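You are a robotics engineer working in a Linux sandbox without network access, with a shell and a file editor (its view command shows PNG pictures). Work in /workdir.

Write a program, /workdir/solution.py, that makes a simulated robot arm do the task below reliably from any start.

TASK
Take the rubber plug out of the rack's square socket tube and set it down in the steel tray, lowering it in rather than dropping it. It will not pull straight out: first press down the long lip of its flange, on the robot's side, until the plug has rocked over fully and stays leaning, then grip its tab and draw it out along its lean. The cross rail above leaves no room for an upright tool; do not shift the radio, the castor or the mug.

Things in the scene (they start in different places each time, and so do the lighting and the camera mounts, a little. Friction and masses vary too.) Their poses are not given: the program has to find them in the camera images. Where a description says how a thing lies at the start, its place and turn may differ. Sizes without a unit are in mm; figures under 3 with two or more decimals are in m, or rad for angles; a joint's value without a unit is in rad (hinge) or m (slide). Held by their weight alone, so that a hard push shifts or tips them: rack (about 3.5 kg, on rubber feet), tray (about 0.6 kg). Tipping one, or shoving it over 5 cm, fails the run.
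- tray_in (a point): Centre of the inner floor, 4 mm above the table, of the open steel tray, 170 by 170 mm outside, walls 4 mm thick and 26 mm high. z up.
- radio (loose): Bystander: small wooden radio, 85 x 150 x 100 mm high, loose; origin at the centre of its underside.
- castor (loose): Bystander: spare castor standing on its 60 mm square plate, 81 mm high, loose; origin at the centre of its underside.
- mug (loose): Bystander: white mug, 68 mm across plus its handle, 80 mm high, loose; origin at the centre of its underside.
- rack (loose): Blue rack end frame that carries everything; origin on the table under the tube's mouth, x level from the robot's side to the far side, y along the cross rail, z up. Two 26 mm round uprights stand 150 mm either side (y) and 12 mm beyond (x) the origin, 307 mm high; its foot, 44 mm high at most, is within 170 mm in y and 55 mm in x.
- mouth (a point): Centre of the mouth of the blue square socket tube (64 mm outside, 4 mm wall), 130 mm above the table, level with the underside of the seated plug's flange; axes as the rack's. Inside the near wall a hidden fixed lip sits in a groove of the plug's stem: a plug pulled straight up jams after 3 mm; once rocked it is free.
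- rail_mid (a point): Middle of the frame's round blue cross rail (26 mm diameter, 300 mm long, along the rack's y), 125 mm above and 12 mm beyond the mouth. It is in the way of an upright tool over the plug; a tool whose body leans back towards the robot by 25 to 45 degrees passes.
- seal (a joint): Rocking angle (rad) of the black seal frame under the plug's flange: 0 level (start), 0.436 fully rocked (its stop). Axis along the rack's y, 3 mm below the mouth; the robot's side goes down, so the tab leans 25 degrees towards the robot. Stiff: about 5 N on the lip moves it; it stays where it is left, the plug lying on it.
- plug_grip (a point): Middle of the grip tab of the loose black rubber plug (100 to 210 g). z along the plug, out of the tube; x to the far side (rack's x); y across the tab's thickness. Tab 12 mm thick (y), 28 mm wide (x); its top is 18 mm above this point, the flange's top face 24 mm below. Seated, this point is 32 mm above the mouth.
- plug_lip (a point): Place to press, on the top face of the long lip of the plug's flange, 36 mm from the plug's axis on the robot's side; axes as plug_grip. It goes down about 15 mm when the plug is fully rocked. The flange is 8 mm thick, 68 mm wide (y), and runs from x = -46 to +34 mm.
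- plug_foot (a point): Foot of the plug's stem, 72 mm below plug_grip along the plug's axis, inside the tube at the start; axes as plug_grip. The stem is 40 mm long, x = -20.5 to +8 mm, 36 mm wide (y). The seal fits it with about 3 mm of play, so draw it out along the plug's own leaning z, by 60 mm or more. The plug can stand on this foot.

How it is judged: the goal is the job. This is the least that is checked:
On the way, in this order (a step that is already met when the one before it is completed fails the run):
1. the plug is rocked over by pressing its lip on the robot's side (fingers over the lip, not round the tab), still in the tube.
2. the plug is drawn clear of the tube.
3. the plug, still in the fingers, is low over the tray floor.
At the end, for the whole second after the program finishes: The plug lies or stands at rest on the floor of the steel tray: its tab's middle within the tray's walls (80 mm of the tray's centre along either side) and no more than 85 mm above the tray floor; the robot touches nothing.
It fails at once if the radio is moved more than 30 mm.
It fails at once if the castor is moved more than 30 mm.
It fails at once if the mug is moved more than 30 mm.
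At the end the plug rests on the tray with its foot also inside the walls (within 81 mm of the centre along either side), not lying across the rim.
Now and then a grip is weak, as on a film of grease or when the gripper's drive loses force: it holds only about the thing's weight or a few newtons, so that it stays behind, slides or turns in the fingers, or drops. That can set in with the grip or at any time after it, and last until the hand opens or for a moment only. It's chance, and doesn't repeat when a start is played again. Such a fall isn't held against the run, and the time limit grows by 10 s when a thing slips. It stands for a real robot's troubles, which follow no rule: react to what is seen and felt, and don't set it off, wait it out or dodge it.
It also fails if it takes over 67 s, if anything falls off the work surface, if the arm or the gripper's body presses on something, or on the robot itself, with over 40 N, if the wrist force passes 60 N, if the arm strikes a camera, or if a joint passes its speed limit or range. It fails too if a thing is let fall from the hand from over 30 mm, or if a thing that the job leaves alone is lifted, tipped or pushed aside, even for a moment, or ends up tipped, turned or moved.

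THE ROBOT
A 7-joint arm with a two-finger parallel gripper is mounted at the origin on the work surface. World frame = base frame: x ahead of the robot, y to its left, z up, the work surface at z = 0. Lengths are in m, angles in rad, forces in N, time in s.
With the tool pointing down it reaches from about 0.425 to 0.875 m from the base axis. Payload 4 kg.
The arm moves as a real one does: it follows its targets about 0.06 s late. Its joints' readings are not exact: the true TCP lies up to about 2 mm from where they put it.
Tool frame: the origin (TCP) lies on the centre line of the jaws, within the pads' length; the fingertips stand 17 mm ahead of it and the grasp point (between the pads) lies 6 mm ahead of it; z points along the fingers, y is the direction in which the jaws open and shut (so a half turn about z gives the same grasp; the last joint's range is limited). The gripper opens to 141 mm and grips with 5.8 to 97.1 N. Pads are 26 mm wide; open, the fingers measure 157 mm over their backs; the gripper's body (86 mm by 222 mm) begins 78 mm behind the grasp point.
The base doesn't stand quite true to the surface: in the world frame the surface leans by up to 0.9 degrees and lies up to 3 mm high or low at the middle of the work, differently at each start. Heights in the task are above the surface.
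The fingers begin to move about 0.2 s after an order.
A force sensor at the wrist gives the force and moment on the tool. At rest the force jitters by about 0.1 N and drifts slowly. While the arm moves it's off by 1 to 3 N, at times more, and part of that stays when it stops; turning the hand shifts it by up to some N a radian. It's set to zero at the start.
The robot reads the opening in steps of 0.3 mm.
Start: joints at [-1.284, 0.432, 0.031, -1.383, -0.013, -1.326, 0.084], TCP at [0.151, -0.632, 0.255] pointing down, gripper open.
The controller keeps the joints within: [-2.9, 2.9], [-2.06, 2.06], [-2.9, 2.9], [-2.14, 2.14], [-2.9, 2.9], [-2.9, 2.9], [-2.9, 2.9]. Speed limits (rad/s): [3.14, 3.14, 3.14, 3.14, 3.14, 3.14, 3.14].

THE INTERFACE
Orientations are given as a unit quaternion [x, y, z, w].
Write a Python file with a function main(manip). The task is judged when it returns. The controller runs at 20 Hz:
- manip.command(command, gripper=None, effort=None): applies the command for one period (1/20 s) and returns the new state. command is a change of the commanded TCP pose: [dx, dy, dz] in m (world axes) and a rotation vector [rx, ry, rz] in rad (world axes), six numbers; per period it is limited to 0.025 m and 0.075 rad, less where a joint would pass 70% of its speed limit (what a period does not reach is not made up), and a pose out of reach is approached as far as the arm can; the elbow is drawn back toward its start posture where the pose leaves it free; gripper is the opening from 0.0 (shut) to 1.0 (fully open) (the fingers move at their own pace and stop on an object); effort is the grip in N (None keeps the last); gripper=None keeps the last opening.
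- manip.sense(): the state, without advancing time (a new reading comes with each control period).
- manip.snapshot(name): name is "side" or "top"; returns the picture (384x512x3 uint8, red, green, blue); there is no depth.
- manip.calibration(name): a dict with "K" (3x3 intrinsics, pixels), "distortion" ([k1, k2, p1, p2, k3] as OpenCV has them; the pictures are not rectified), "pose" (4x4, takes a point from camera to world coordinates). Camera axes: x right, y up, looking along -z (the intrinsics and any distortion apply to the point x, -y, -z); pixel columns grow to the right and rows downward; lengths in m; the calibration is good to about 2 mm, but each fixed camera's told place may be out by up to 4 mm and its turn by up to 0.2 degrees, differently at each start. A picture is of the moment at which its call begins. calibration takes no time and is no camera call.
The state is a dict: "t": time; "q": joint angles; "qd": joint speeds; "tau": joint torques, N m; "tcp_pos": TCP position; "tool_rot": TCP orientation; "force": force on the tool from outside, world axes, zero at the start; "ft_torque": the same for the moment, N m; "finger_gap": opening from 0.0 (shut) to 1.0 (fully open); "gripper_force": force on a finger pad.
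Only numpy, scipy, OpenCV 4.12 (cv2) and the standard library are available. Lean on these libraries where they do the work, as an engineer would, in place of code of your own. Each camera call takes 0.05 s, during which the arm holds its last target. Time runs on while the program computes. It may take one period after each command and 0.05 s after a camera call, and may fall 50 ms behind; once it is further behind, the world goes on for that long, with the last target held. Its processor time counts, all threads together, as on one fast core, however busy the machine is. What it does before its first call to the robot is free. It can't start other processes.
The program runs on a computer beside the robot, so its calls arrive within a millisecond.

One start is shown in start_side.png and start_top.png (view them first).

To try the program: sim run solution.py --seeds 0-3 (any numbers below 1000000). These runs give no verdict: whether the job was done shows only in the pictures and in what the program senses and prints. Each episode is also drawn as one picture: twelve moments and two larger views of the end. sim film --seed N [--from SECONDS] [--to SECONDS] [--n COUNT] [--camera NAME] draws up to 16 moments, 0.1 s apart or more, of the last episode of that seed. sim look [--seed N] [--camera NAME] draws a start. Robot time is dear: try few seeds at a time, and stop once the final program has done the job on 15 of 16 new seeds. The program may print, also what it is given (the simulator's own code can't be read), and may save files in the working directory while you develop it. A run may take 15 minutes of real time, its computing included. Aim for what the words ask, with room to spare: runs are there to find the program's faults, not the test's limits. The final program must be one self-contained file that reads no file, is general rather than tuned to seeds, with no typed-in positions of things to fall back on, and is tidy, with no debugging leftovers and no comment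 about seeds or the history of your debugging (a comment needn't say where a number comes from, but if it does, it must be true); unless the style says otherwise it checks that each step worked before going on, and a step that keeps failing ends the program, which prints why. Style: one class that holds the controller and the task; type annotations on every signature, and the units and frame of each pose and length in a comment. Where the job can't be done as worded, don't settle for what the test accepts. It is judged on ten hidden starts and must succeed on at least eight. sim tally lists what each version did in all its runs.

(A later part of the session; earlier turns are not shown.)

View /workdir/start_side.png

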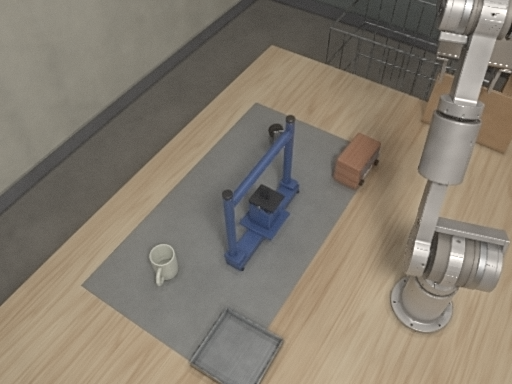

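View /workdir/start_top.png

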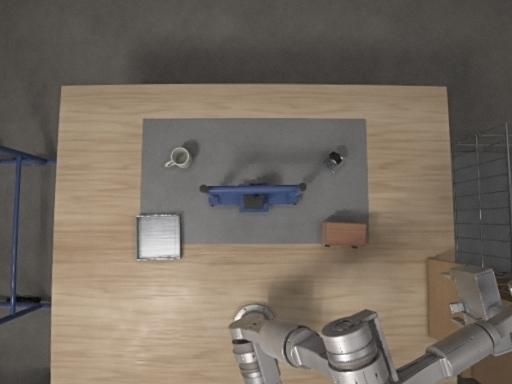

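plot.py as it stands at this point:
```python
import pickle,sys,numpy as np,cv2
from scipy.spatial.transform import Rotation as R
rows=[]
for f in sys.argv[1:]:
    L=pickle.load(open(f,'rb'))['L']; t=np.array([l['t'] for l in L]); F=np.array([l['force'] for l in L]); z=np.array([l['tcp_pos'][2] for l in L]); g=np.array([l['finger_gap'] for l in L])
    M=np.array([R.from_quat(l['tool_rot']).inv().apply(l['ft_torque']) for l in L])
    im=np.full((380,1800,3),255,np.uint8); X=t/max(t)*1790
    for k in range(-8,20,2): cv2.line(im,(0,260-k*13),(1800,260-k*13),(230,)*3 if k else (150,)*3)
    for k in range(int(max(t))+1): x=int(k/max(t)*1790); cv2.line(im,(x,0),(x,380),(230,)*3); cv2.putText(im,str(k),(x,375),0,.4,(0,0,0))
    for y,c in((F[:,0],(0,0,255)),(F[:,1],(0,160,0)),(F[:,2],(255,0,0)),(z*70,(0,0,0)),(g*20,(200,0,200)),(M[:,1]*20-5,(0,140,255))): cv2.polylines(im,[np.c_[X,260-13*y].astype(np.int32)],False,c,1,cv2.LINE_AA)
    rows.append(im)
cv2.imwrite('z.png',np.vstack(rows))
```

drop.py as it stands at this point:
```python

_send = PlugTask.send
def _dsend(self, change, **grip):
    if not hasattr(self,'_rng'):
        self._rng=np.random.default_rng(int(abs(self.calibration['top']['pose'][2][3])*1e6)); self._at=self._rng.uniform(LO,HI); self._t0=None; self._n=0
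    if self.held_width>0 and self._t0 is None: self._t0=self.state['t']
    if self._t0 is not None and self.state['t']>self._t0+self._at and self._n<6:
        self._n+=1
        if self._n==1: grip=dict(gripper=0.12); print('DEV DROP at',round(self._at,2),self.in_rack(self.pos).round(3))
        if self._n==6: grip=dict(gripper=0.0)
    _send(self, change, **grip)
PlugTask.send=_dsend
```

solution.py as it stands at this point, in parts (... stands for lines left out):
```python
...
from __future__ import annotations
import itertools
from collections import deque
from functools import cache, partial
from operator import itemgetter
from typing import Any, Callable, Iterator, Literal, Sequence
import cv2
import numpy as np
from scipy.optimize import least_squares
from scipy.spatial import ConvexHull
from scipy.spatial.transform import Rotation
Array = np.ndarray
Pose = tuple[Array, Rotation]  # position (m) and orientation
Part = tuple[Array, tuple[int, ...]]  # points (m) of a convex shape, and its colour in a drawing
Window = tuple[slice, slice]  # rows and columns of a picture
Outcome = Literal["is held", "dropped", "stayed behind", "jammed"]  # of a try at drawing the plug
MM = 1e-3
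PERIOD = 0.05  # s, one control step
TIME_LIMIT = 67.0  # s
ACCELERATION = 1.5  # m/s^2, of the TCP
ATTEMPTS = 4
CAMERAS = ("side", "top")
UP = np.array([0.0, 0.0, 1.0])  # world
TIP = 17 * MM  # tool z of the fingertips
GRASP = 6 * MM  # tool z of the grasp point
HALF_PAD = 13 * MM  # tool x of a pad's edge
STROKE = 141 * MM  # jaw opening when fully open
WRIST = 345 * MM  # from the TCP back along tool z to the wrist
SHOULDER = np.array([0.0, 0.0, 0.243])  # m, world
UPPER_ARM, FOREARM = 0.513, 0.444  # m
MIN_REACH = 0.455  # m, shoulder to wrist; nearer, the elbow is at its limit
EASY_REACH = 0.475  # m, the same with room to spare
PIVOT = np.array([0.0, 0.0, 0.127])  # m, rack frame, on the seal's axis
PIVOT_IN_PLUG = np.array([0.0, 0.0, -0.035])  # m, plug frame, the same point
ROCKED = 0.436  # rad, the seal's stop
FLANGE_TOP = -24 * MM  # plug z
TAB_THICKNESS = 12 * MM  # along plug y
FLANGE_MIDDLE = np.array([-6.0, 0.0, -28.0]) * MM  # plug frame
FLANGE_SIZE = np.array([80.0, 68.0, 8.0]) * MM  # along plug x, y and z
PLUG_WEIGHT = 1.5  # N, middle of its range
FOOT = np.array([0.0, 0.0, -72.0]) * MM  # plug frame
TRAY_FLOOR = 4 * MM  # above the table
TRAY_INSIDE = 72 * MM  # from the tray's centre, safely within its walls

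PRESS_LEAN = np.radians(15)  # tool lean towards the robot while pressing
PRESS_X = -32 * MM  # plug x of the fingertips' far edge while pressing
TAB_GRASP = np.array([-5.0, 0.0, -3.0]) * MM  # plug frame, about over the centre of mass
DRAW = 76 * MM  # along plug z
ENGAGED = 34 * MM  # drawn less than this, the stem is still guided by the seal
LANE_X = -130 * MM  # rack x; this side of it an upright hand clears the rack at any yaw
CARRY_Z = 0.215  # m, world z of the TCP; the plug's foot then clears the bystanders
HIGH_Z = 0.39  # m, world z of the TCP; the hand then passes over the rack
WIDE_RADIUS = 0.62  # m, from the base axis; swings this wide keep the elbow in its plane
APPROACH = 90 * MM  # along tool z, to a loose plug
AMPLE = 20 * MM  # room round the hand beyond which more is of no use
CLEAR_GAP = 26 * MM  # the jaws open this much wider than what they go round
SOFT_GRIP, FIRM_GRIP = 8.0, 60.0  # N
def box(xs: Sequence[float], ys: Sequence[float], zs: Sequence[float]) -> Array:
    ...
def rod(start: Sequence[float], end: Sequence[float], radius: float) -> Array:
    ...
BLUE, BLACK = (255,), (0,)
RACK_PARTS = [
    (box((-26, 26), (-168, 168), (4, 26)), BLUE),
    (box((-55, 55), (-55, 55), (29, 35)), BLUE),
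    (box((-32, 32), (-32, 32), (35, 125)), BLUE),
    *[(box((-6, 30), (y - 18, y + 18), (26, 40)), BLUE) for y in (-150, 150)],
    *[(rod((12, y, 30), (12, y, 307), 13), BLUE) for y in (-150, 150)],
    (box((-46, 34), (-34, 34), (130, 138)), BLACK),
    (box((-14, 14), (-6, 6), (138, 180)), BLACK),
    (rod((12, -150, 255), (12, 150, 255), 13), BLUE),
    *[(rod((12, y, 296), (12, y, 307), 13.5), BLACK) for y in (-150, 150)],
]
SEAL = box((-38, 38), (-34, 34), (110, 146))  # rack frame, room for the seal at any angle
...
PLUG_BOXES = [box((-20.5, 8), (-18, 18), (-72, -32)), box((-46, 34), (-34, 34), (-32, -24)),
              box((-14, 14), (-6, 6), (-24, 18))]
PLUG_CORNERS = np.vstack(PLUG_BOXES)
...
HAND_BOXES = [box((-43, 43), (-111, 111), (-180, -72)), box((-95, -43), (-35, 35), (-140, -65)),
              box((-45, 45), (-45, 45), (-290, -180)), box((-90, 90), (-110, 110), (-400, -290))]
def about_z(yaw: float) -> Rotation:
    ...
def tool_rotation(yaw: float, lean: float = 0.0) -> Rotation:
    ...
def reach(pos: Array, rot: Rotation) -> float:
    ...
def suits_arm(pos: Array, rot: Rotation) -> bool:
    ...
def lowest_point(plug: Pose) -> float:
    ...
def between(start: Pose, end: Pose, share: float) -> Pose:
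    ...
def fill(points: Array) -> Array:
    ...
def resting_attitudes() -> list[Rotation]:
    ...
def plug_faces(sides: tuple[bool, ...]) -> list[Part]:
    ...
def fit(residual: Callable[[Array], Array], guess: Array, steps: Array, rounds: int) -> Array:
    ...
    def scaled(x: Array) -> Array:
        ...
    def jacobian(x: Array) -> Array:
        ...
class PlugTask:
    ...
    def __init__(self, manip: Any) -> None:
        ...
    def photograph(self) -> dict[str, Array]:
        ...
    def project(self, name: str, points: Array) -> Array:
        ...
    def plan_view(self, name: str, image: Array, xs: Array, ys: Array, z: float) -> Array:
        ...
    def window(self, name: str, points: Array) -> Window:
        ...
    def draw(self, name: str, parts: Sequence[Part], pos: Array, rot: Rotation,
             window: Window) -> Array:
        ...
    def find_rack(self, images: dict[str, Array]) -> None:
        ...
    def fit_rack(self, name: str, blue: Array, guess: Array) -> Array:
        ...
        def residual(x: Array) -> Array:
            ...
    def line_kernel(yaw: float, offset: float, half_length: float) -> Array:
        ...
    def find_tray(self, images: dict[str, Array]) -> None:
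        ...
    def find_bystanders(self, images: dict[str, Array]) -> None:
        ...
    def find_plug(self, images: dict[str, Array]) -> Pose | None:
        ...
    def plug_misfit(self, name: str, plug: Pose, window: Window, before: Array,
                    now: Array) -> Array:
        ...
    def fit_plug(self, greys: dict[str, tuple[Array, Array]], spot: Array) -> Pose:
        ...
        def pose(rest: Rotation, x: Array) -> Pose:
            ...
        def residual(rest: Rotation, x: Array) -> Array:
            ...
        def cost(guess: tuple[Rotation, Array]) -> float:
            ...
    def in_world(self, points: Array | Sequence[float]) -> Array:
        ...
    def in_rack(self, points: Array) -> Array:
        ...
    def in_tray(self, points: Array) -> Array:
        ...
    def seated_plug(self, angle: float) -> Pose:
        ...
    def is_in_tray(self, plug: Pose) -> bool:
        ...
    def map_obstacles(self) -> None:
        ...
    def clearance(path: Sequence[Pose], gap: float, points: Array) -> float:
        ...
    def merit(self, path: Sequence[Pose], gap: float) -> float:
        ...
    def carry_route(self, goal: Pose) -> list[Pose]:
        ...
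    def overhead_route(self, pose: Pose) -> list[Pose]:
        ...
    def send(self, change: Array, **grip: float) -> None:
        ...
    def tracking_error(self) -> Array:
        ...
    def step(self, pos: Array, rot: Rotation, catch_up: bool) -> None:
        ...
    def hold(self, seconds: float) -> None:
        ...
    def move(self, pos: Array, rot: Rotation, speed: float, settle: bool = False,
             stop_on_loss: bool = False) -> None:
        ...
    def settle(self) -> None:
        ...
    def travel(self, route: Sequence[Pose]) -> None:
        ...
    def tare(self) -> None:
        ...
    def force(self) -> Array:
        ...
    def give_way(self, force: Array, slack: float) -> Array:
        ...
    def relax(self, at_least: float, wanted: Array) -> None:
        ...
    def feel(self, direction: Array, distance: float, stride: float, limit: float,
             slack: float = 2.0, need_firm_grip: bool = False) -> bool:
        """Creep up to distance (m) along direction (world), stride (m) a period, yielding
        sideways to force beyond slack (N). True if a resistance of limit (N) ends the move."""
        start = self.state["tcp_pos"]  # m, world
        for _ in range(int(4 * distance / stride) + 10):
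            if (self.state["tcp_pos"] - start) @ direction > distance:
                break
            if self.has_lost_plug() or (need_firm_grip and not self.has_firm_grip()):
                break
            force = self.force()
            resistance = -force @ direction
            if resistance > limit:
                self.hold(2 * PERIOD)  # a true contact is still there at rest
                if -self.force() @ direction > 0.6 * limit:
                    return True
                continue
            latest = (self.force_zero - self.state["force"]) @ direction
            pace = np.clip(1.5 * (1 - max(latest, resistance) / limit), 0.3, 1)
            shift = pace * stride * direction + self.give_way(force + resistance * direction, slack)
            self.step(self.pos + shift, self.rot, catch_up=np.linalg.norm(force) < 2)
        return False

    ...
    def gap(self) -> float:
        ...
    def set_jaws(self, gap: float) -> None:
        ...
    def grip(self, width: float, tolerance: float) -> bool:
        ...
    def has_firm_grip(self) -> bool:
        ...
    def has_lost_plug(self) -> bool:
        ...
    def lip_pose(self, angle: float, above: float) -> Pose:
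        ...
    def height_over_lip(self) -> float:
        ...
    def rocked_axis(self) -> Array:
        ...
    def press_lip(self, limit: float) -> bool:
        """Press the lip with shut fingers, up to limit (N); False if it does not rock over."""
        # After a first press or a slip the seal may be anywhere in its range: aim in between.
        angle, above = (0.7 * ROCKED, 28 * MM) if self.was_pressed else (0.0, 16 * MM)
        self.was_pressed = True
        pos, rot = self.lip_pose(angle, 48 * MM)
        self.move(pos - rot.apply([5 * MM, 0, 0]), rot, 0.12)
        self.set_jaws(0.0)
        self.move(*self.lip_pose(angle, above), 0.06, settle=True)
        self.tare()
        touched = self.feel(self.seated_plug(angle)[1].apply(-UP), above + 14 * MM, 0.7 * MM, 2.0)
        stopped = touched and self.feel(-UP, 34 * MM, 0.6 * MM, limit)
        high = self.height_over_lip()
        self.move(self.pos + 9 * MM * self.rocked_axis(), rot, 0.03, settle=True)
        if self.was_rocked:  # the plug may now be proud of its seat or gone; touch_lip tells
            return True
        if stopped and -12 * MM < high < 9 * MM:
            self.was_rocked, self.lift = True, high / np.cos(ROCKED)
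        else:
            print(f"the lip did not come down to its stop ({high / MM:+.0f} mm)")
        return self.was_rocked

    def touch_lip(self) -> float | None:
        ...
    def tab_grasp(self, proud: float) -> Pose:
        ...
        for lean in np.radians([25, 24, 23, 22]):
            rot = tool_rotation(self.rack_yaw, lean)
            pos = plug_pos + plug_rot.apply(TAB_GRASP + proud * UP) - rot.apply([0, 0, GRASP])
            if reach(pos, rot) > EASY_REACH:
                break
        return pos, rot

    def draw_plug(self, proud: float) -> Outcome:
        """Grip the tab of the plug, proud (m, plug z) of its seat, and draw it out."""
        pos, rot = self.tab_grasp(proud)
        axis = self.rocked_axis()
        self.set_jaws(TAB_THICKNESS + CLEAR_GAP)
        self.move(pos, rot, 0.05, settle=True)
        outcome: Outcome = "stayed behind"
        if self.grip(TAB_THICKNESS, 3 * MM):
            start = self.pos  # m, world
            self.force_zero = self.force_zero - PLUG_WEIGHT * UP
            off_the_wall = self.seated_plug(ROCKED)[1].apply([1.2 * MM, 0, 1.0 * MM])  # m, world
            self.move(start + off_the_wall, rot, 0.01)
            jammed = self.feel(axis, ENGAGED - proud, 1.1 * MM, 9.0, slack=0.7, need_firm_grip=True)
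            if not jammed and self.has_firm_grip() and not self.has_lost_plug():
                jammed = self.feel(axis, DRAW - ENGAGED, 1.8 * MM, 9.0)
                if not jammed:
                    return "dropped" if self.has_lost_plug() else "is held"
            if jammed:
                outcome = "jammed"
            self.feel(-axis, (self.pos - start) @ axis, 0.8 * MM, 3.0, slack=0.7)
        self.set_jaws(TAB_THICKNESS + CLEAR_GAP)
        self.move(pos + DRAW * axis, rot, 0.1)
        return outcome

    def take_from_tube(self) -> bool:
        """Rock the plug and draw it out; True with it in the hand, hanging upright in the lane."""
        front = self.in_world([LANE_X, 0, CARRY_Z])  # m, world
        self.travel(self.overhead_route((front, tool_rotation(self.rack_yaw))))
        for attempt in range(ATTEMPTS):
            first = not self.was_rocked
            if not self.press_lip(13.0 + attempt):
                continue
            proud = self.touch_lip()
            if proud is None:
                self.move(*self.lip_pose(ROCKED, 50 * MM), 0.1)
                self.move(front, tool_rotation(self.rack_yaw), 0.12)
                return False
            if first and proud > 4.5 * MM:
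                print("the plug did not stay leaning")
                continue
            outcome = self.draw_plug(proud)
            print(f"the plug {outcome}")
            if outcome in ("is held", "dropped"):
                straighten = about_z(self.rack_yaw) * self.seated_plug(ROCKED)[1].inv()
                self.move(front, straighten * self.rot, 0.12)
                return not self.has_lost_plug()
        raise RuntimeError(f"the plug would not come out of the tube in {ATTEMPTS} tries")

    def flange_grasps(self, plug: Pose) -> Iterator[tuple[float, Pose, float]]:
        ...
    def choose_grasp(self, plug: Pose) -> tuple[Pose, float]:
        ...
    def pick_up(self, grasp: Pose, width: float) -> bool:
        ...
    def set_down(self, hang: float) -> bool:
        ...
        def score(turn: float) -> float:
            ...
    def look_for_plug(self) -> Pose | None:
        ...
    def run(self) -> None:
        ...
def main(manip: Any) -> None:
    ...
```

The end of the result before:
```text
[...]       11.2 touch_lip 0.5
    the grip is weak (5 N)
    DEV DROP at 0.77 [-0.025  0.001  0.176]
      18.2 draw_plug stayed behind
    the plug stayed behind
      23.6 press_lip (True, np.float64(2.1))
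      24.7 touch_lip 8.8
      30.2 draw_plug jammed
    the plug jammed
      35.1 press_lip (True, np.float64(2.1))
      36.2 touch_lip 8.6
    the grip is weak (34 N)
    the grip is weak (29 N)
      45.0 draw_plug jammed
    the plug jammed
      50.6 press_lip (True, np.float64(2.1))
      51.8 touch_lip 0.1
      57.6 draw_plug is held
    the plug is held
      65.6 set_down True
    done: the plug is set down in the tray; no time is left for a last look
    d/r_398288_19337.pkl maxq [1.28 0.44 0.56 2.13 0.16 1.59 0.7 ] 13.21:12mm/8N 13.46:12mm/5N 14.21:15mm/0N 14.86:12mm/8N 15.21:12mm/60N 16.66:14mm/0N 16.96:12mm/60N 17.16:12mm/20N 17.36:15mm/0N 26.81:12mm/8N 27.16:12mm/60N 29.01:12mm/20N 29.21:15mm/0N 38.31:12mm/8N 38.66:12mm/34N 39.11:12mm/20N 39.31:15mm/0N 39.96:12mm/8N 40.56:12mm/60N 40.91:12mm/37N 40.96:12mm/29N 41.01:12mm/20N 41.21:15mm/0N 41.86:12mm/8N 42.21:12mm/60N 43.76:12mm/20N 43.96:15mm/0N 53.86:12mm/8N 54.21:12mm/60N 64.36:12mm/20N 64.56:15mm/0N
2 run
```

```bash
cd /workdir; python3 - <<'E'
s=open('solution.py').read()
def rep(a,b,new):
    global s
    i=s.index(a); j=s.index(b,i); s=s[:i]+new+s[j:]
rep("    def draw_plug(","    def take_from_tube(",'''    def ease_out(self, distance: float) -> bool:
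        """Draw the held plug distance (m, plug z) while the grip is firm; False if it jams.
        The grooved near side of the stem can catch, so it is kept over to the smooth far side."""
        far, _, axis = self.seated_plug(ROCKED)[1].as_matrix().T
        start = self.pos  # m, world
        self.move(start + 1.2 * MM * (far + axis), self.rot, 0.01)
        for _ in range(3):
            self.feel(far, 9 * MM, 0.5 * MM, 2.0, need_firm_grip=True)
            left = distance - (self.pos - start) @ axis  # m
            if not self.feel(axis, left, 1.1 * MM, 8.0, slack=0.7, need_firm_grip=True):
                return True
            self.move(self.pos - 3 * MM * axis, self.rot, 0.02)
        return False

    def draw_plug(self, proud: float) -> Outcome:
        """Grip the tab of the plug, proud (m, plug z) of its seat, and draw it out."""
        pos, rot = self.tab_grasp(proud)
        axis = self.rocked_axis()
        self.set_jaws(TAB_THICKNESS + CLEAR_GAP)
        self.move(pos, rot, 0.05, settle=True)
        jammed = False
        if self.grip(TAB_THICKNESS, 3 * MM):
            self.force_zero = self.force_zero - PLUG_WEIGHT * UP
            jammed = not self.ease_out(ENGAGED - proud)
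            if not jammed and self.has_firm_grip() and not self.has_lost_plug():
                jammed = self.feel(axis, DRAW - ENGAGED, 1.8 * MM, 9.0)
                if not jammed:
                    return "dropped" if self.has_lost_plug() else "is held"
            self.feel(-axis, (self.pos - pos) @ axis + proud, 0.8 * MM, 3.0, slack=0.7)
        self.set_jaws(TAB_THICKNESS + CLEAR_GAP)
        self.move(pos + DRAW * axis, rot, 0.1)
        return "jammed" if jammed else "stayed behind"

''')
open('solution.py','w').write(s)
E
cat >> trace.py <<'E'
_feel=PlugTask.feel
def _f2(self,d,dist,st,lim,**k):
    p=self.state['tcp_pos']; r=_feel(self,d,dist,st,lim,**k)
    if k.get('need_firm_grip'): print('     feel',lim,r,(self.seated_plug(ROCKED)[1].inv().apply(self.state['tcp_pos']-p)*1e3).round(1))
    return r
PlugTask.feel=_f2
E
mv d/r_* old; (cat solution.py; echo "LO,HI=1.0,2.0"; sed 's/self._n==6: grip/self._n==6: self.held_width=self.held_width; grip/' drop.py | sed "s/self.state\['t'\]>self._t0+self._at and/(self._n>0 or self.in_rack(self.pos)[2]>0.178) and/"; cat trace.py wrap.py) > dev.py; sim run dev.py --seeds 18,20,23 | grep -v drawn; python3 plot.py d/r_*
```

View /workdir/z.png

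```text
seed 18: ran (50.18 s, 4.28 s of it while the program computed)
  peaks (forces smoothed over 0.04 s; joint_speed as a share of its limit): {'wrist_N': 22.69, 'joint_speed': 0.32}
  printed:
      10.1 press_lip (True, np.float64(3.3))
      11.3 touch_lip -0.3
         feel 2.0 True [ 3.9 -0.8  1.1]
    DEV DROP at 1.64 [-0.025 -0.     0.179]
         feel 8.0 False [ 2.9 -0.2 19.8]
      17.3 draw_plug stayed behind
    the plug stayed behind
      22.0 press_lip (True, np.float64(3.3))
      23.1 touch_lip 8.8
         feel 2.0 False [ 9.4 -0.1  2.7]
         feel 8.0 True [-3.5 -0.7  1.3]
         feel 2.0 True [ 6.4  1.3 -0.8]
         feel 8.0 False [-3.  -2.7 24.4]
      31.0 draw_plug is held
    the plug is held
      39.8 set_down True
      44.9 look_for_plug ('rack', array([-0.331,  0.365,  0.069]), 'tray', array([-0.011,  0.004,  0.065]), 'up', array([-0.03,  0.04,  1.  ]))
    done: the plug is seen at rest in the tray
    d/r_381339_19423.pkl maxq [1.28 0.53 0.42 2.   0.2  1.6  1.12] 13.36:12mm/8N 13.76:12mm/60N 15.81:14mm/0N 16.11:12mm/60N 16.31:12mm/20N 16.51:15mm/0N 25.26:12mm/8N 25.61:12mm/60N 38.56:12mm/20N 38.76:15mm/0N
seed 20: ran (45.47 s, 2.67 s of it while the program computed)
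  peaks (forces smoothed over 0.04 s; joint_speed as a share of its limit): {'wrist_N': 24.29, 'joint_speed': 0.28}
  printed:
      9.3 press_lip (True, np.float64(2.3))
      10.5 touch_lip 0.2
         feel 2.0 True [ 2.8 -0.2  1.9]
    DEV DROP at 1.51 [-0.026  0.003  0.178]
         feel 8.0 False [ 3.1  0.5 20.4]
      16.3 draw_plug stayed behind
    the plug stayed behind
      21.7 press_lip (True, np.float64(2.3))
      22.8 touch_lip 8.6
         feel 2.0 True [ 2.4 -0.4  1.5]
         feel 8.0 True [-1.2  0.2  3.2]
         feel 2.0 True [ 0.1  0.  -0.1]
         feel 8.0 True [ 0.1 -0.  -0. ]
         feel 2.0 True [ 5.5  0.3 -3.5]
         feel 8.0 False [ 0.2  0.5 24.7]
      31.0 draw_plug is held
    the plug is held
      38.9 set_down True
      41.7 look_for_plug ('rack', array([-0.119, -0.285,  0.07 ]), 'tray', array([-0.013, -0.009,  0.066]), 'up', array([-0.03,  0.07,  1.  ]))
    done: the plug is seen at rest in the tray
    d/r_398288_19419.pkl maxq [1.28 0.51 0.49 2.13 0.15 1.59 0.68] 12.51:16mm/1N 12.56:12mm/8N 12.91:12mm/60N 14.81:14mm/0N 15.11:12mm/60N 15.26:12mm/20N 15.46:15mm/0N 24.96:12mm/8N 25.31:12mm/60N 37.71:12mm/20N 37.91:15mm/0N
seed 23: ran (61.11 s, 3.61 s of it while the program computed)
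  peaks (forces smoothed over 0.04 s; joint_speed as a share of its limit): {'wrist_N': 24.22, 'joint_speed': 0.35}
  printed:
      10.5 press_lip (True, np.float64(2.5))
      11.7 touch_lip 0.0
         feel 2.0 True [ 2.1 -0.1  1.3]
    DEV DROP at 1.97 [-0.03   0.002  0.178]
         feel 8.0 False [-0.1  1.8 24.8]
      17.9 draw_plug stayed behind
    the plug stayed behind
      22.5 press_lip (True, np.float64(2.5))
      23.6 touch_lip 9.2
         feel 2.0 True [ 3.6 -0.2  1.4]
         feel 8.0 True [ 0.4 -0.1  2.6]
         feel 2.0 True [ 1.4  0.2 -0.6]
         feel 8.0 True [0.2 0.1 0.5]
         feel 2.0 True [-0.1  0.1  0. ]
         feel 8.0 True [-0.  0.  0.]
      30.5 draw_plug jammed
    the plug jammed
      36.2 press_lip (True, np.float64(2.5))
      37.4 touch_lip -0.4
         feel 2.0 True [ 5.6 -0.1  2.8]
         feel 8.0 False [-6.6 -0.  33.6]
      44.2 draw_plug is held
    the plug is held
      52.1 set_down True
      56.9 look_for_plug ('rack', array([-0.34 ,  0.096,  0.072]), 'tray', array([ 0.002, -0.006,  0.068]), 'up', array([-0.,  0.,  1.]))
    done: the plug is seen at rest in the tray
    d/r_393787_19434.pkl maxq [1.29 0.53 0.44 2.1  0.25 1.6  0.9 ] 13.79:12mm/8N 14.14:12mm/60N 16.44:14mm/0N 16.74:12mm/59N 16.94:12mm/20N 17.14:15mm/0N 25.74:12mm/8N 26.09:12mm/60N 29.24:12mm/20N 29.44:15mm/0N 39.59:12mm/8N 39.94:12mm/60N 50.89:12mm/20N 51.09:15mm/0N
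3 run
```

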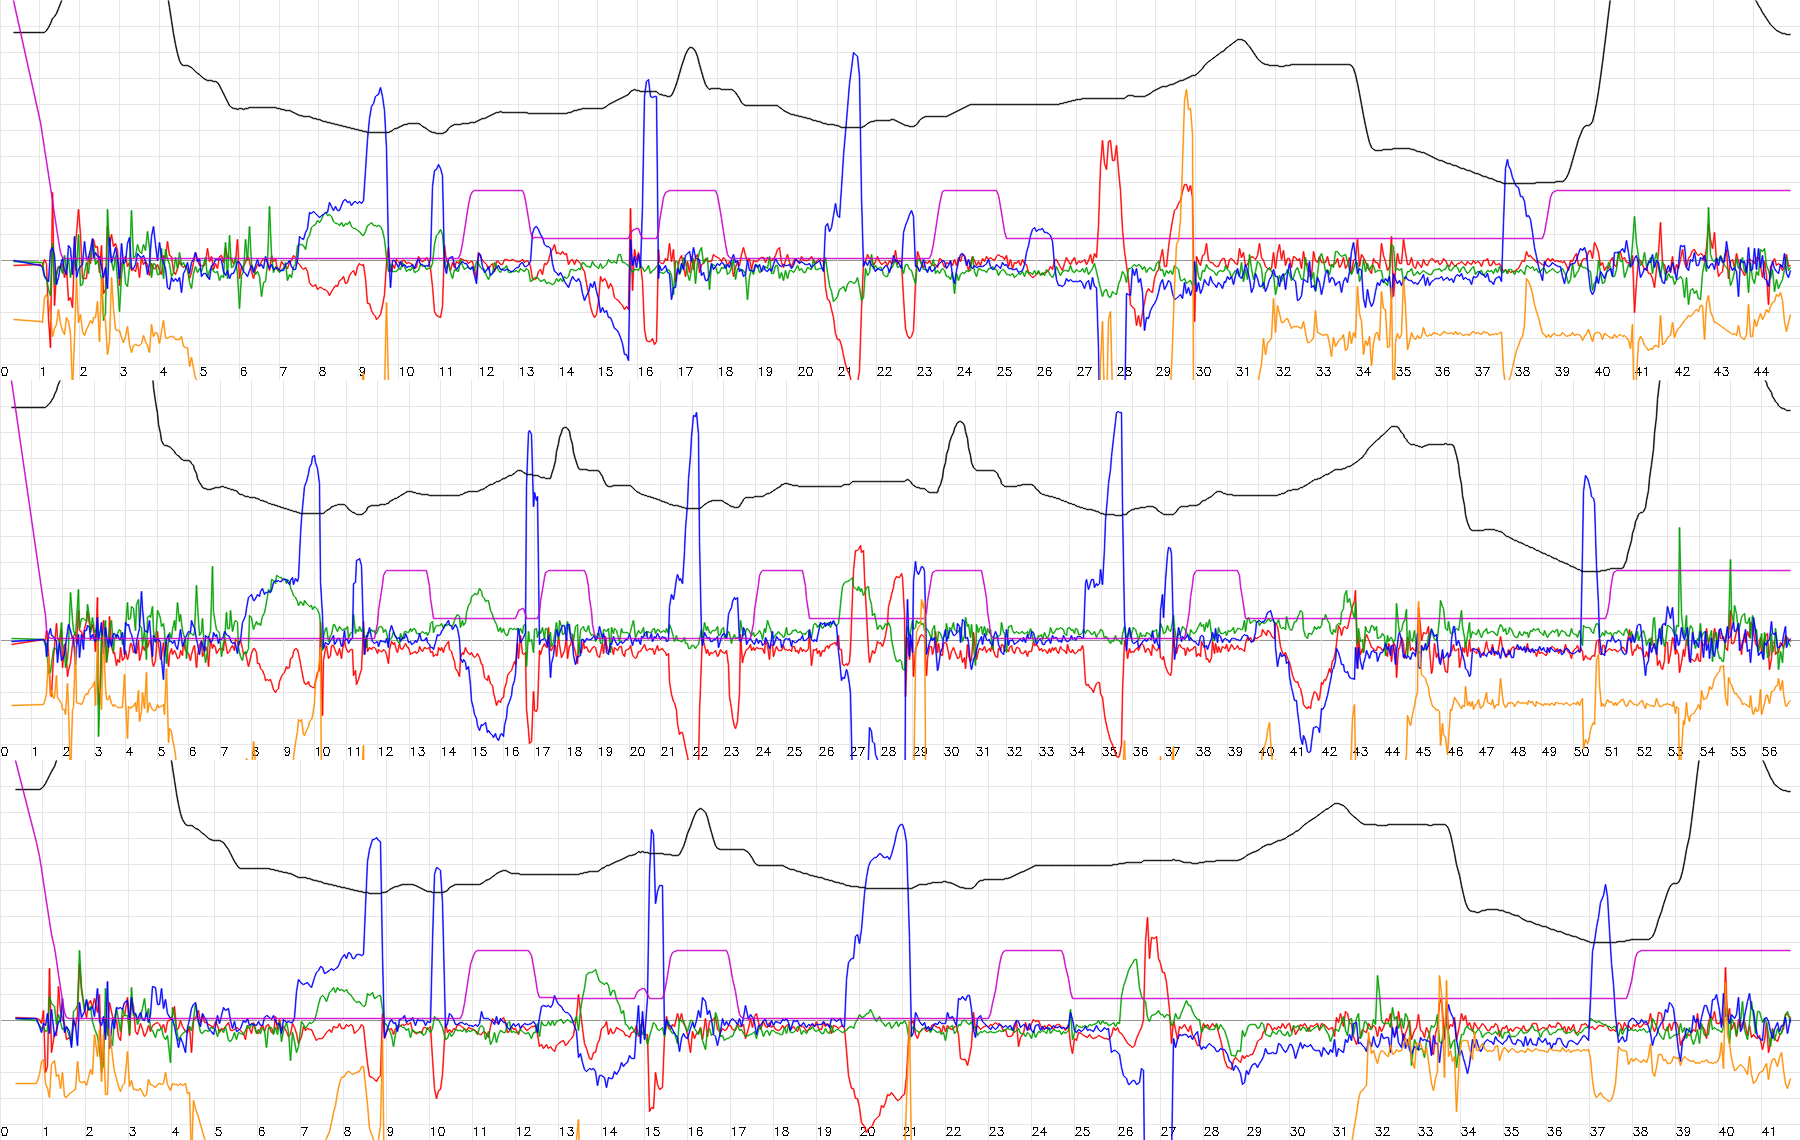

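```bash
cd /workdir; python3 - <<'E'
s=open('solution.py').read()
def rep(a,b,new):
    global s
    i=s.index(a); j=s.index(b,i); s=s[:i]+new+s[j:]
def sub(a,b):
    global s
    assert s.count(a)==1,(a,s.count(a)); s=s.replace(a,b)
rep("    def ease_out(","    def draw_plug(",'''    def ease_out(self, proud: float) -> bool:
        """Draw the held plug, proud (m, plug z) of its seat, as far as the seal guides it and the
        grip stays firm; False if it jams. The stem's grooved near side can hang or catch on
        the seal, and comes free when the plug is moved over to the far side."""
        far, _, axis = self.seated_plug(ROCKED)[1].as_matrix().T
        start = self.pos  # m, world
        if proud > SEATED:
            self.feel(far, 10 * MM, 0.6 * MM, 4.0, slack=0.7, need_firm_grip=True)
        else:
            self.move(start + 1.2 * MM * (far + axis), self.rot, 0.01)
        for _ in range(ATTEMPTS):
            left = ENGAGED - proud - (self.pos - start) @ axis  # m
            if not self.feel(axis, left, 1.0 * MM, 9.0, slack=0.7, need_firm_grip=True):
                return True
            self.feel(-axis, 1.5 * MM, 0.7 * MM, 3.0, need_firm_grip=True)
            self.feel(far, 5 * MM, 0.6 * MM, 4.0, slack=0.7, need_firm_grip=True)
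        return False

''')
sub("self.ease_out(ENGAGED - proud)","self.ease_out(proud)")
sub("proud > 4.5 * MM","proud > SEATED")
sub("ENGAGED = 34","SEATED = 4.5 * MM  # plug z; a lip felt less proud than this counts as seated\nENGAGED = 34")
sub('''        # After a first press or a slip the seal may be anywhere in its range: aim in between.
''','''        # After an earlier press the seal's angle is not known for sure: aim in between.
''')
open('solution.py','w').write(s)
E
mv d/r_* old; (cat solution.py; echo "LO,HI=1.0,2.0"; cat drop.py | sed "s/self.state\['t'\]>self._t0+self._at and/(self._n>0 or self.in_rack(self.pos)[2]>0.178) and/"; cat trace.py wrap.py) > dev.py; sim run dev.py --seeds 18,20,23 | grep -v drawn; python3 plot.py d/r_*
```

View /workdir/z.png

```text
seed 18: ran (50.05 s, 3.1 s of it while the program computed)
  peaks (forces smoothed over 0.04 s; joint_speed as a share of its limit): {'wrist_N': 22.27, 'joint_speed': 0.32}
  printed:
      10.4 press_lip (True, np.float64(3.1))
      11.6 touch_lip 0.1
    the grip is weak (9 N)
    DEV DROP at 1.64 [-0.027 -0.     0.178]
         feel 9.0 False [ 2.6 -0.8 20.4]
      18.7 draw_plug stayed behind
    the plug stayed behind
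      24.3 press_lip (True, np.float64(3.1))
      25.5 touch_lip 8.5
         feel 4.0 False [10.2  0.4  3. ]
         feel 9.0 False [ 1.7  0.8 25.9]
      31.9 draw_plug is held
    the plug is held
      41.1 set_down True
      46.2 look_for_plug ('rack', array([-0.329,  0.365,  0.07 ]), 'tray', array([-0.009,  0.003,  0.066]), 'up', array([-0.03,  0.03,  1.  ]))
    done: the plug is seen at rest in the tray
    d/r_381339_19509.pkl maxq [1.28 0.53 0.42 2.   0.2  1.6  1.12] 13.61:12mm/8N 14.61:15mm/0N 15.26:12mm/8N 15.61:12mm/60N 17.21:14mm/0N 17.51:12mm/60N 17.71:12mm/20N 17.91:15mm/0N 27.56:12mm/8N 27.91:12mm/60N 39.86:12mm/20N 40.06:15mm/0N
seed 20: ran (44.31 s, 3.26 s of it while the program computed)
  peaks (forces smoothed over 0.04 s; joint_speed as a share of its limit): {'wrist_N': 16.53, 'joint_speed': 0.28}
  printed:
      9.4 press_lip (True, np.float64(2.3))
      10.7 touch_lip 0.2
    DEV DROP at 1.51 [-0.027  0.003  0.178]
         feel 9.0 False [ 3.7  0.4 22.9]
      16.2 draw_plug stayed behind
    the plug stayed behind
      21.7 press_lip (True, np.float64(2.3))
      22.8 touch_lip 8.5
         feel 4.0 False [10.1 -0.5  0.4]
         feel 9.0 False [ 1.8  2.4 25.3]
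      29.4 draw_plug is held
    the plug is held
      37.3 set_down True
      40.1 look_for_plug ('rack', array([-0.121, -0.285,  0.071]), 'tray', array([-0.015, -0.009,  0.067]), 'up', array([-0.01,  0.07,  1.  ]))
    done: the plug is seen at rest in the tray
    d/r_398288_19502.pkl maxq [1.28 0.51 0.49 2.13 0.15 1.59 0.68] 12.69:16mm/1N 12.74:12mm/8N 13.09:12mm/60N 14.74:14mm/0N 15.04:12mm/60N 15.24:12mm/20N 15.44:15mm/0N 24.99:12mm/8N 25.34:12mm/60N 36.14:12mm/20N 36.34:15mm/0N
seed 23: ran (45.53 s, 2.52 s of it while the program computed)
  peaks (forces smoothed over 0.04 s; joint_speed as a share of its limit): {'wrist_N': 18.88, 'joint_speed': 0.32}
  printed:
      11.2 press_lip (True, np.float64(2.6))
      12.4 touch_lip 0.7
    DEV DROP at 1.97 [-0.027  0.002  0.179]
         feel 9.0 False [ 1.4  0.5 22. ]
      18.0 draw_plug stayed behind
    the plug stayed behind
      22.7 press_lip (True, np.float64(2.6))
      23.7 touch_lip 9.1
         feel 4.0 True [ 8.4 -0.2  1.9]
         feel 9.0 False [-1.9  0.2 24.4]
      29.8 draw_plug is held
    the plug is held
      37.5 set_down True
      42.2 look_for_plug ('rack', array([-0.349,  0.097,  0.072]), 'tray', array([-0.008, -0.004,  0.068]), 'up', array([-0.03, -0.  ,  1.  ]))
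    done: the plug is seen at rest in the tray
    d/r_393787_19508.pkl maxq [1.29 0.53 0.44 2.1  0.24 1.6  0.9 ] 14.47:12mm/8N 14.82:12mm/60N 16.48:14mm/0N 16.77:12mm/60N 16.98:12mm/20N 17.18:15mm/0N 25.82:12mm/8N 26.18:12mm/60N 36.27:12mm/20N 36.48:15mm/0N
3 run
```

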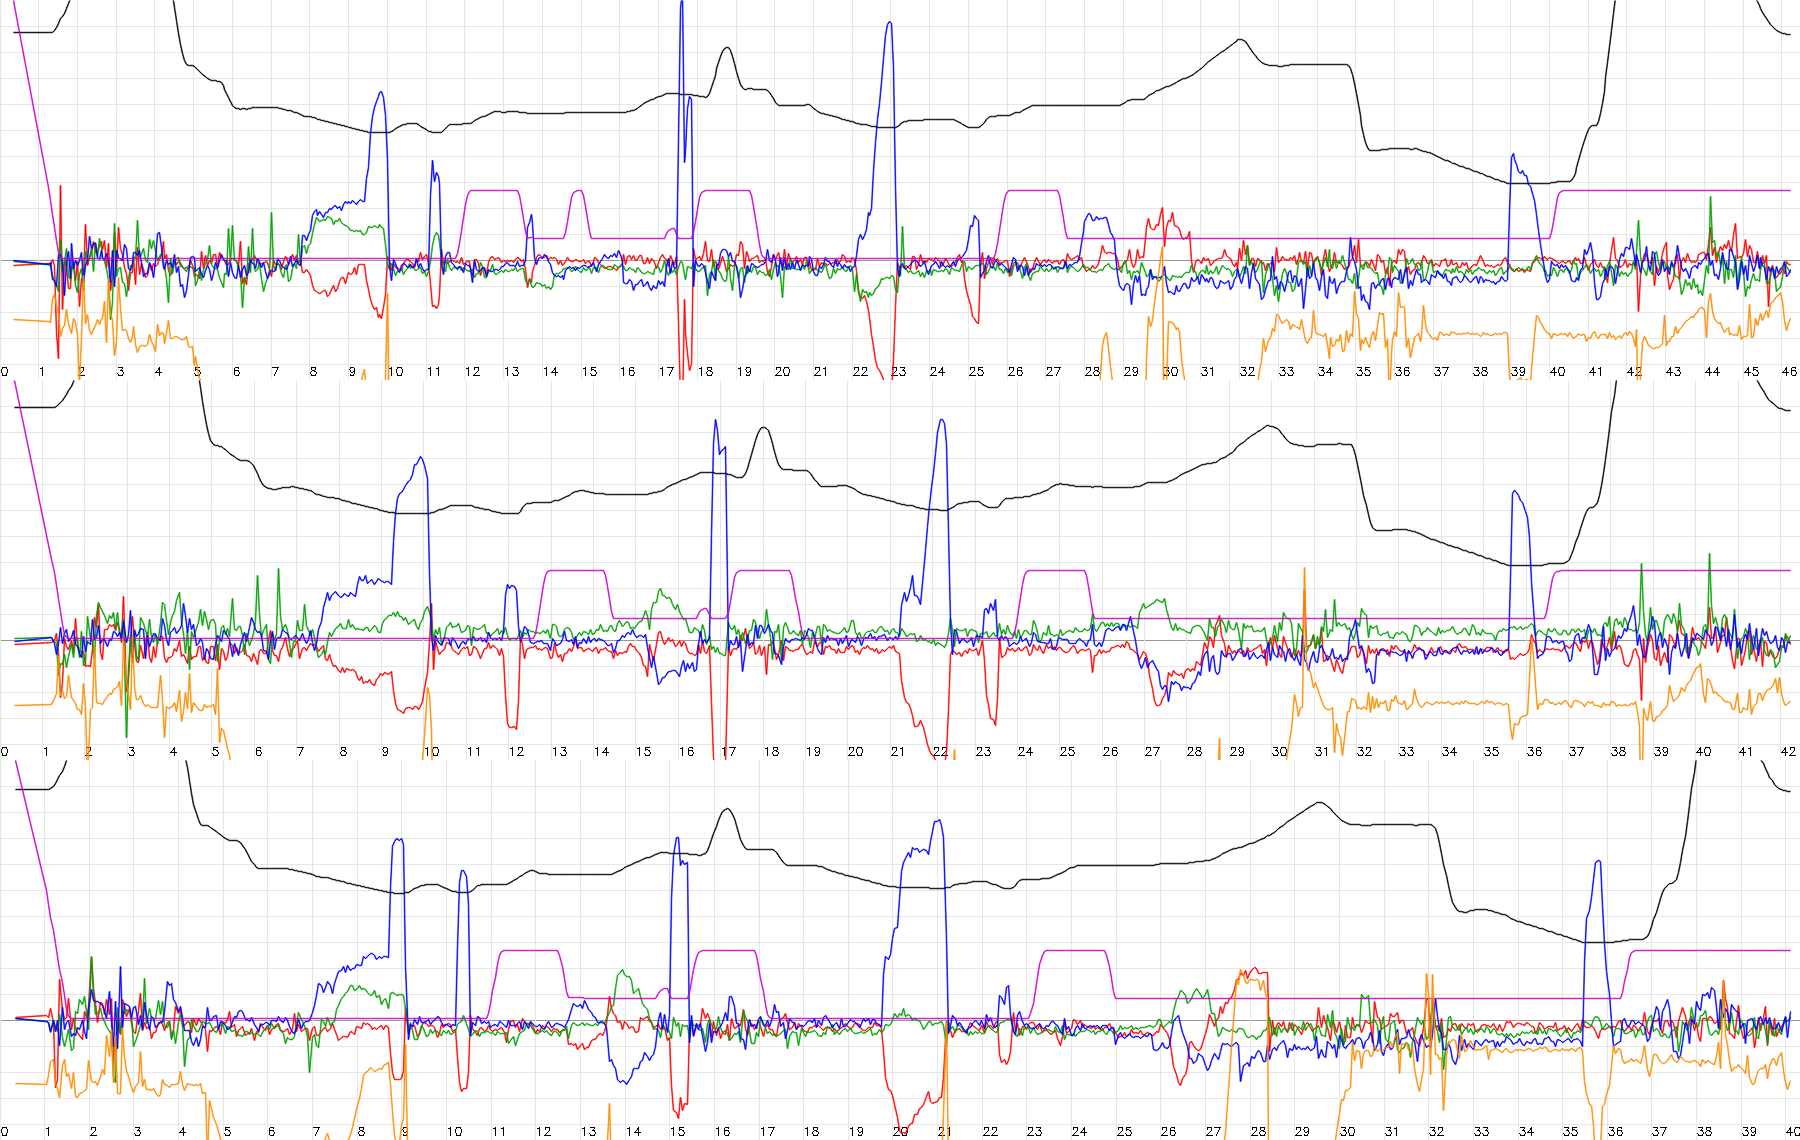

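```bash
cd /workdir; awk 'length>100' solution.py; md5sum solution.py; sim run solution.py --seeds 1000-1007
```

```text
26324d5f3507b654c3e4ba625b20de35  solution.py
seed 1000: ran (36.56 s, 4.01 s of it while the program computed)
  peaks (forces smoothed over 0.04 s; joint_speed as a share of its limit): {'wrist_N': 14.85, 'joint_speed': 0.34}
  printed:
    the plug is held
    done: the plug is seen at rest in the tray
seed 1001: ran (33.35 s, 2.85 s of it while the program computed)
  peaks (forces smoothed over 0.04 s; joint_speed as a share of its limit): {'wrist_N': 14.67, 'joint_speed': 0.33}
  printed:
    the grip is weak (11 N)
    the plug is held
    done: the plug is seen at rest in the tray
seed 1002: ran (31.87 s, 3.02 s of it while the program computed)
  peaks (forces smoothed over 0.04 s; joint_speed as a share of its limit): {'wrist_N': 14.52, 'joint_speed': 0.35}
  printed:
    the plug is held
    done: the plug is seen at rest in the tray
seed 1003: ran (32.94 s, 4.04 s of it while the program computed)
  peaks (forces smoothed over 0.04 s; joint_speed as a share of its limit): {'wrist_N': 15.43, 'joint_speed': 0.31}
  printed:
    the plug is held
    done: the plug is seen at rest in the tray
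seed 1004: ran (37.64 s, 3.74 s of it while the program computed)
  peaks (forces smoothed over 0.04 s; joint_speed as a share of its limit): {'wrist_N': 14.71, 'joint_speed': 0.36}
  printed:
    the grip is weak (5 N)
    the plug is held
    done: the plug is seen at rest in the tray
seed 1005: ran (33.74 s, 3.19 s of it while the program computed)
  peaks (forces smoothed over 0.04 s; joint_speed as a share of its limit): {'wrist_N': 14.15, 'joint_speed': 0.38}
  printed:
    the plug is held
    done: the plug is seen at rest in the tray
seed 1006: ran (34.21 s, 3.21 s of it while the program computed)
  peaks (forces smoothed over 0.04 s; joint_speed as a share of its limit): {'wrist_N': 14.71, 'joint_speed': 0.36}
  printed:
    the plug is held
    done: the plug is seen at rest in the tray
seed 1007: ran (35.98 s, 3.73 s of it while the program computed)
  peaks (forces smoothed over 0.04 s; joint_speed as a share of its limit): {'wrist_N': 15.47, 'joint_speed': 0.32}
  printed:
    the plug is held
    done: the plug is seen at rest in the tray
seed 1000 drawn, picture: /workdir/pics/film_57_1000.png
seed 1001 drawn, picture: /workdir/pics/film_57_1001.png
seed 1002 drawn, picture: /workdir/pics/film_57_1002.png
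seed 1003 drawn, picture: /workdir/pics/film_57_1003.png
seed 1004 drawn, picture: /workdir/pics/film_57_1004.png
seed 1005 drawn, picture: /workdir/pics/film_57_1005.png
seed 1006 drawn, picture: /workdir/pics/film_57_1006.png
seed 1007 drawn, picture: /workdir/pics/film_57_1007.png
8 run
```

```bash
cd /workdir; sim run solution.py --seeds 1008-1015 | grep -v drawn; sim tally | tail -3; python3 - <<'E'
import cv2,glob,numpy as np
V=[]
for s in range(1000,1016):
    im=cv2.imread(glob.glob('pics/film_*_%d.png'%s)[0]); a=np.hstack([im[790:1010,130:470][:, :],cv2.resize(im[740:1125,660:1100],(251,220))]); cv2.putText(a,str(s),(3,14),0,.5,(0,255,255)); V.append(a)
V+= [V[0]*0]*2
cv2.imwrite('z.png',np.vstack([np.hstack(V[i:i+3]) for i in range(0,18,3)]))
E
```

View /workdir/z.png

```text
seed 1008: ran (32.74 s, 2.74 s of it while the program computed)
  peaks (forces smoothed over 0.04 s; joint_speed as a share of its limit): {'wrist_N': 15.4, 'joint_speed': 0.33}
  printed:
    the plug is held
    done: the plug is seen at rest in the tray
seed 1009: ran (42.78 s, 3.08 s of it while the program computed)
  peaks (forces smoothed over 0.04 s; joint_speed as a share of its limit): {'wrist_N': 17.76, 'joint_speed': 0.37}
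  printed:
    the plug stayed behind
    the plug is held
    done: the plug is seen at rest in the tray
seed 1010: ran (36.29 s, 3.99 s of it while the program computed)
  peaks (forces smoothed over 0.04 s; joint_speed as a share of its limit): {'wrist_N': 14.51, 'joint_speed': 0.35}
  printed:
    the plug is held
    done: the plug is seen at rest in the tray
seed 1011: ran (35.74 s, 5.14 s of it while the program computed)
  peaks (forces smoothed over 0.04 s; joint_speed as a share of its limit): {'wrist_N': 15.14, 'joint_speed': 0.32}
  printed:
    the plug is held
    done: the plug is seen at rest in the tray
seed 1012: ran (36.61 s, 3.71 s of it while the program computed)
  peaks (forces smoothed over 0.04 s; joint_speed as a share of its limit): {'wrist_N': 14.37, 'joint_speed': 0.33}
  printed:
    the plug is held
    done: the plug is seen at rest in the tray
seed 1013: ran (35.21 s, 3.16 s of it while the program computed)
  peaks (forces smoothed over 0.04 s; joint_speed as a share of its limit): {'wrist_N': 14.2, 'joint_speed': 0.37}
  printed:
    the grip is weak (15 N)
    the grip is weak (29 N)
    the plug is held
    done: the plug is seen at rest in the tray
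seed 1014: ran (30.37 s, 2.07 s of it while the program computed)
  peaks (forces smoothed over 0.04 s; joint_speed as a share of its limit): {'wrist_N': 14.15, 'joint_speed': 0.31}
  printed:
    the plug is held
    done: the plug is seen at rest in the tray
seed 1015: ran (32.67 s, 3.52 s of it while the program computed)
  peaks (forces smoothed over 0.04 s; joint_speed as a share of its limit): {'wrist_N': 14.77, 'joint_speed': 0.33}
  printed:
    the plug is held
    done: the plug is seen at rest in the tray
8 run
version 11, dev.py: 3 runs, on seeds 18,20,23; peak wrist force 24 N, highest fall 9 mm, largest shift of a thing to be left alone 0 mm
version 12, dev.py: 3 runs, on seeds 18,20,23; peak wrist force 22 N, highest fall 8 mm, largest shift of a thing to be left alone 0 mm
version 13, solution.py as it stands: 16 runs, on seeds 1000-1015; peak wrist force 18 N, highest fall 1 mm, largest shift of a thing to be left alone 0 mm
```

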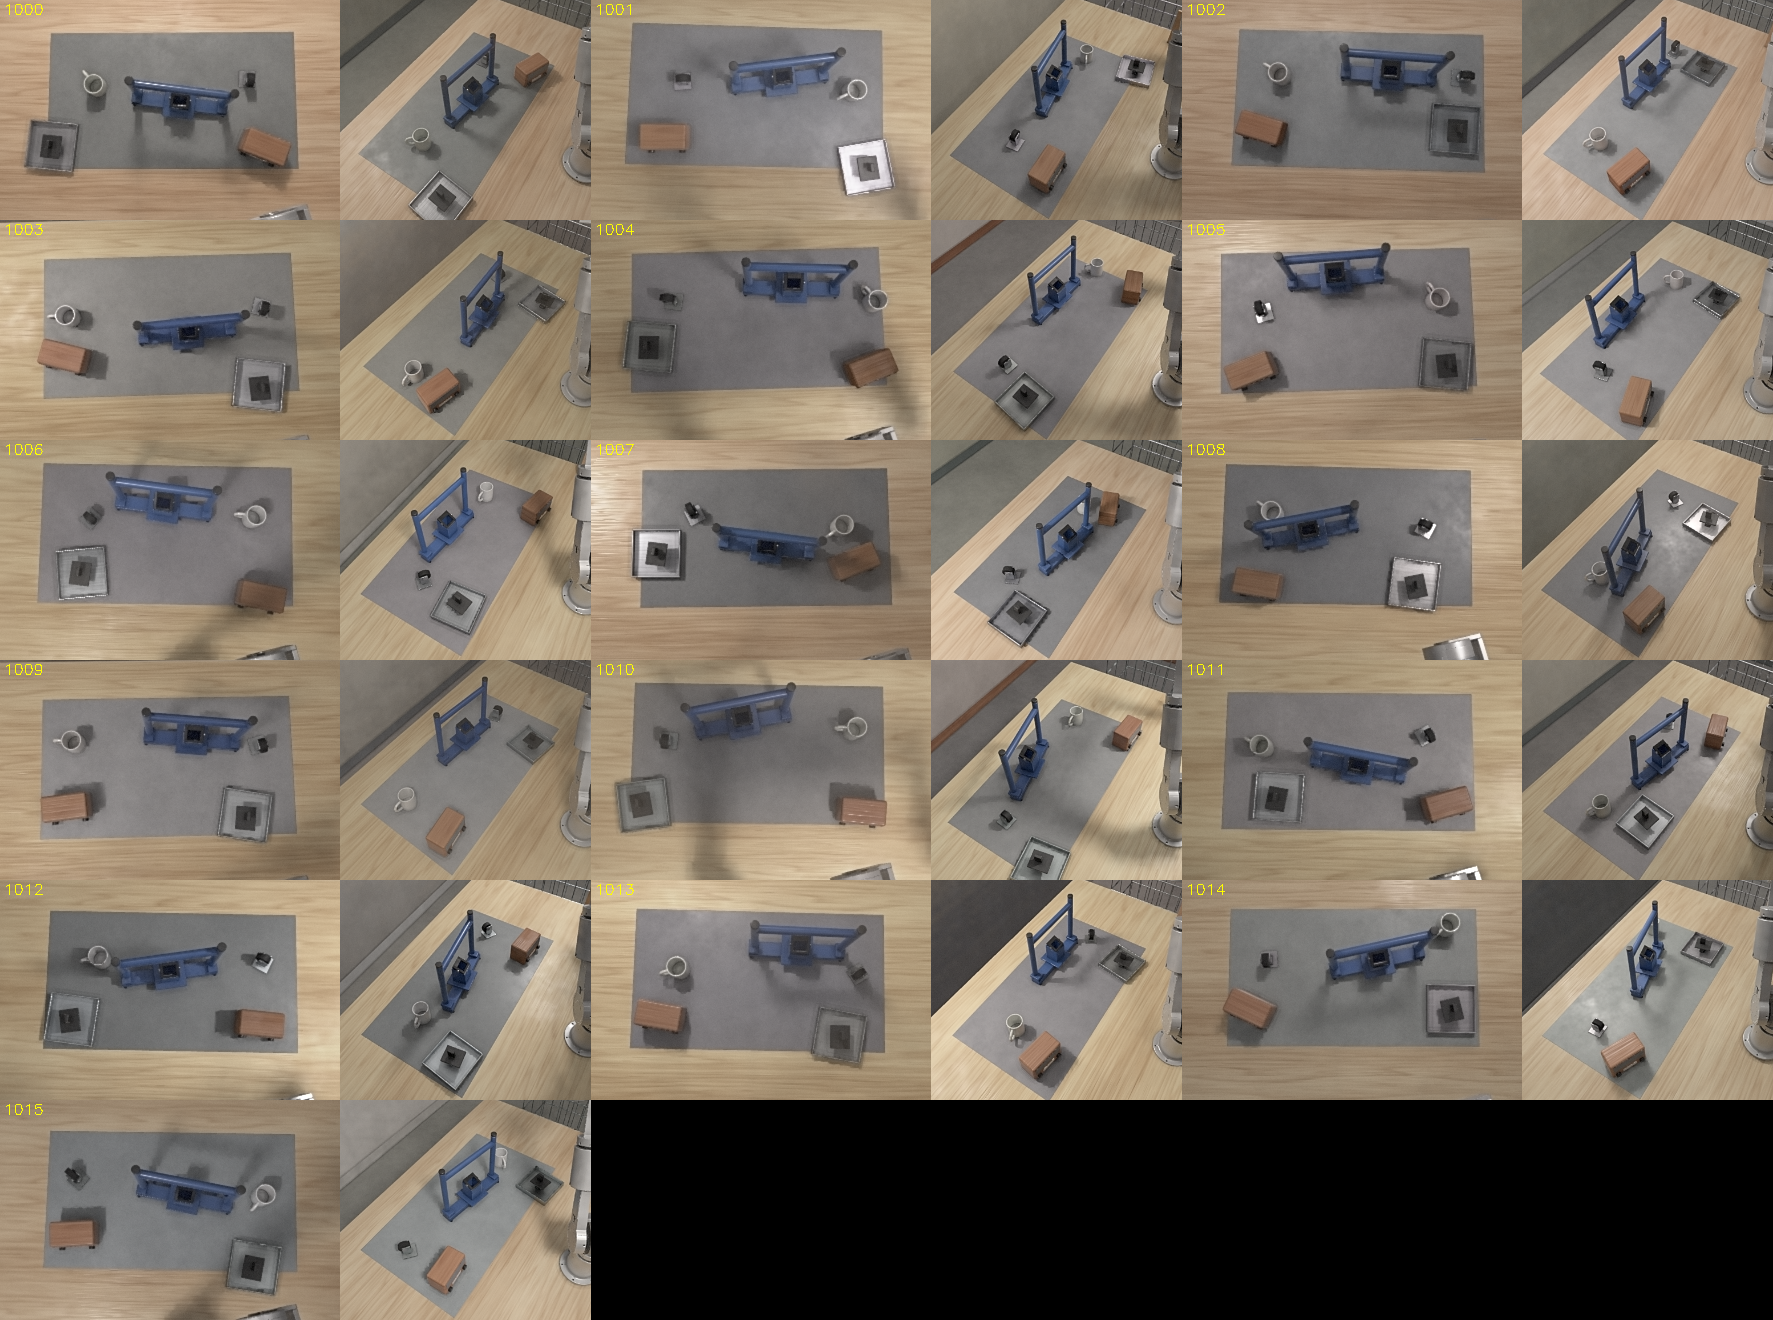

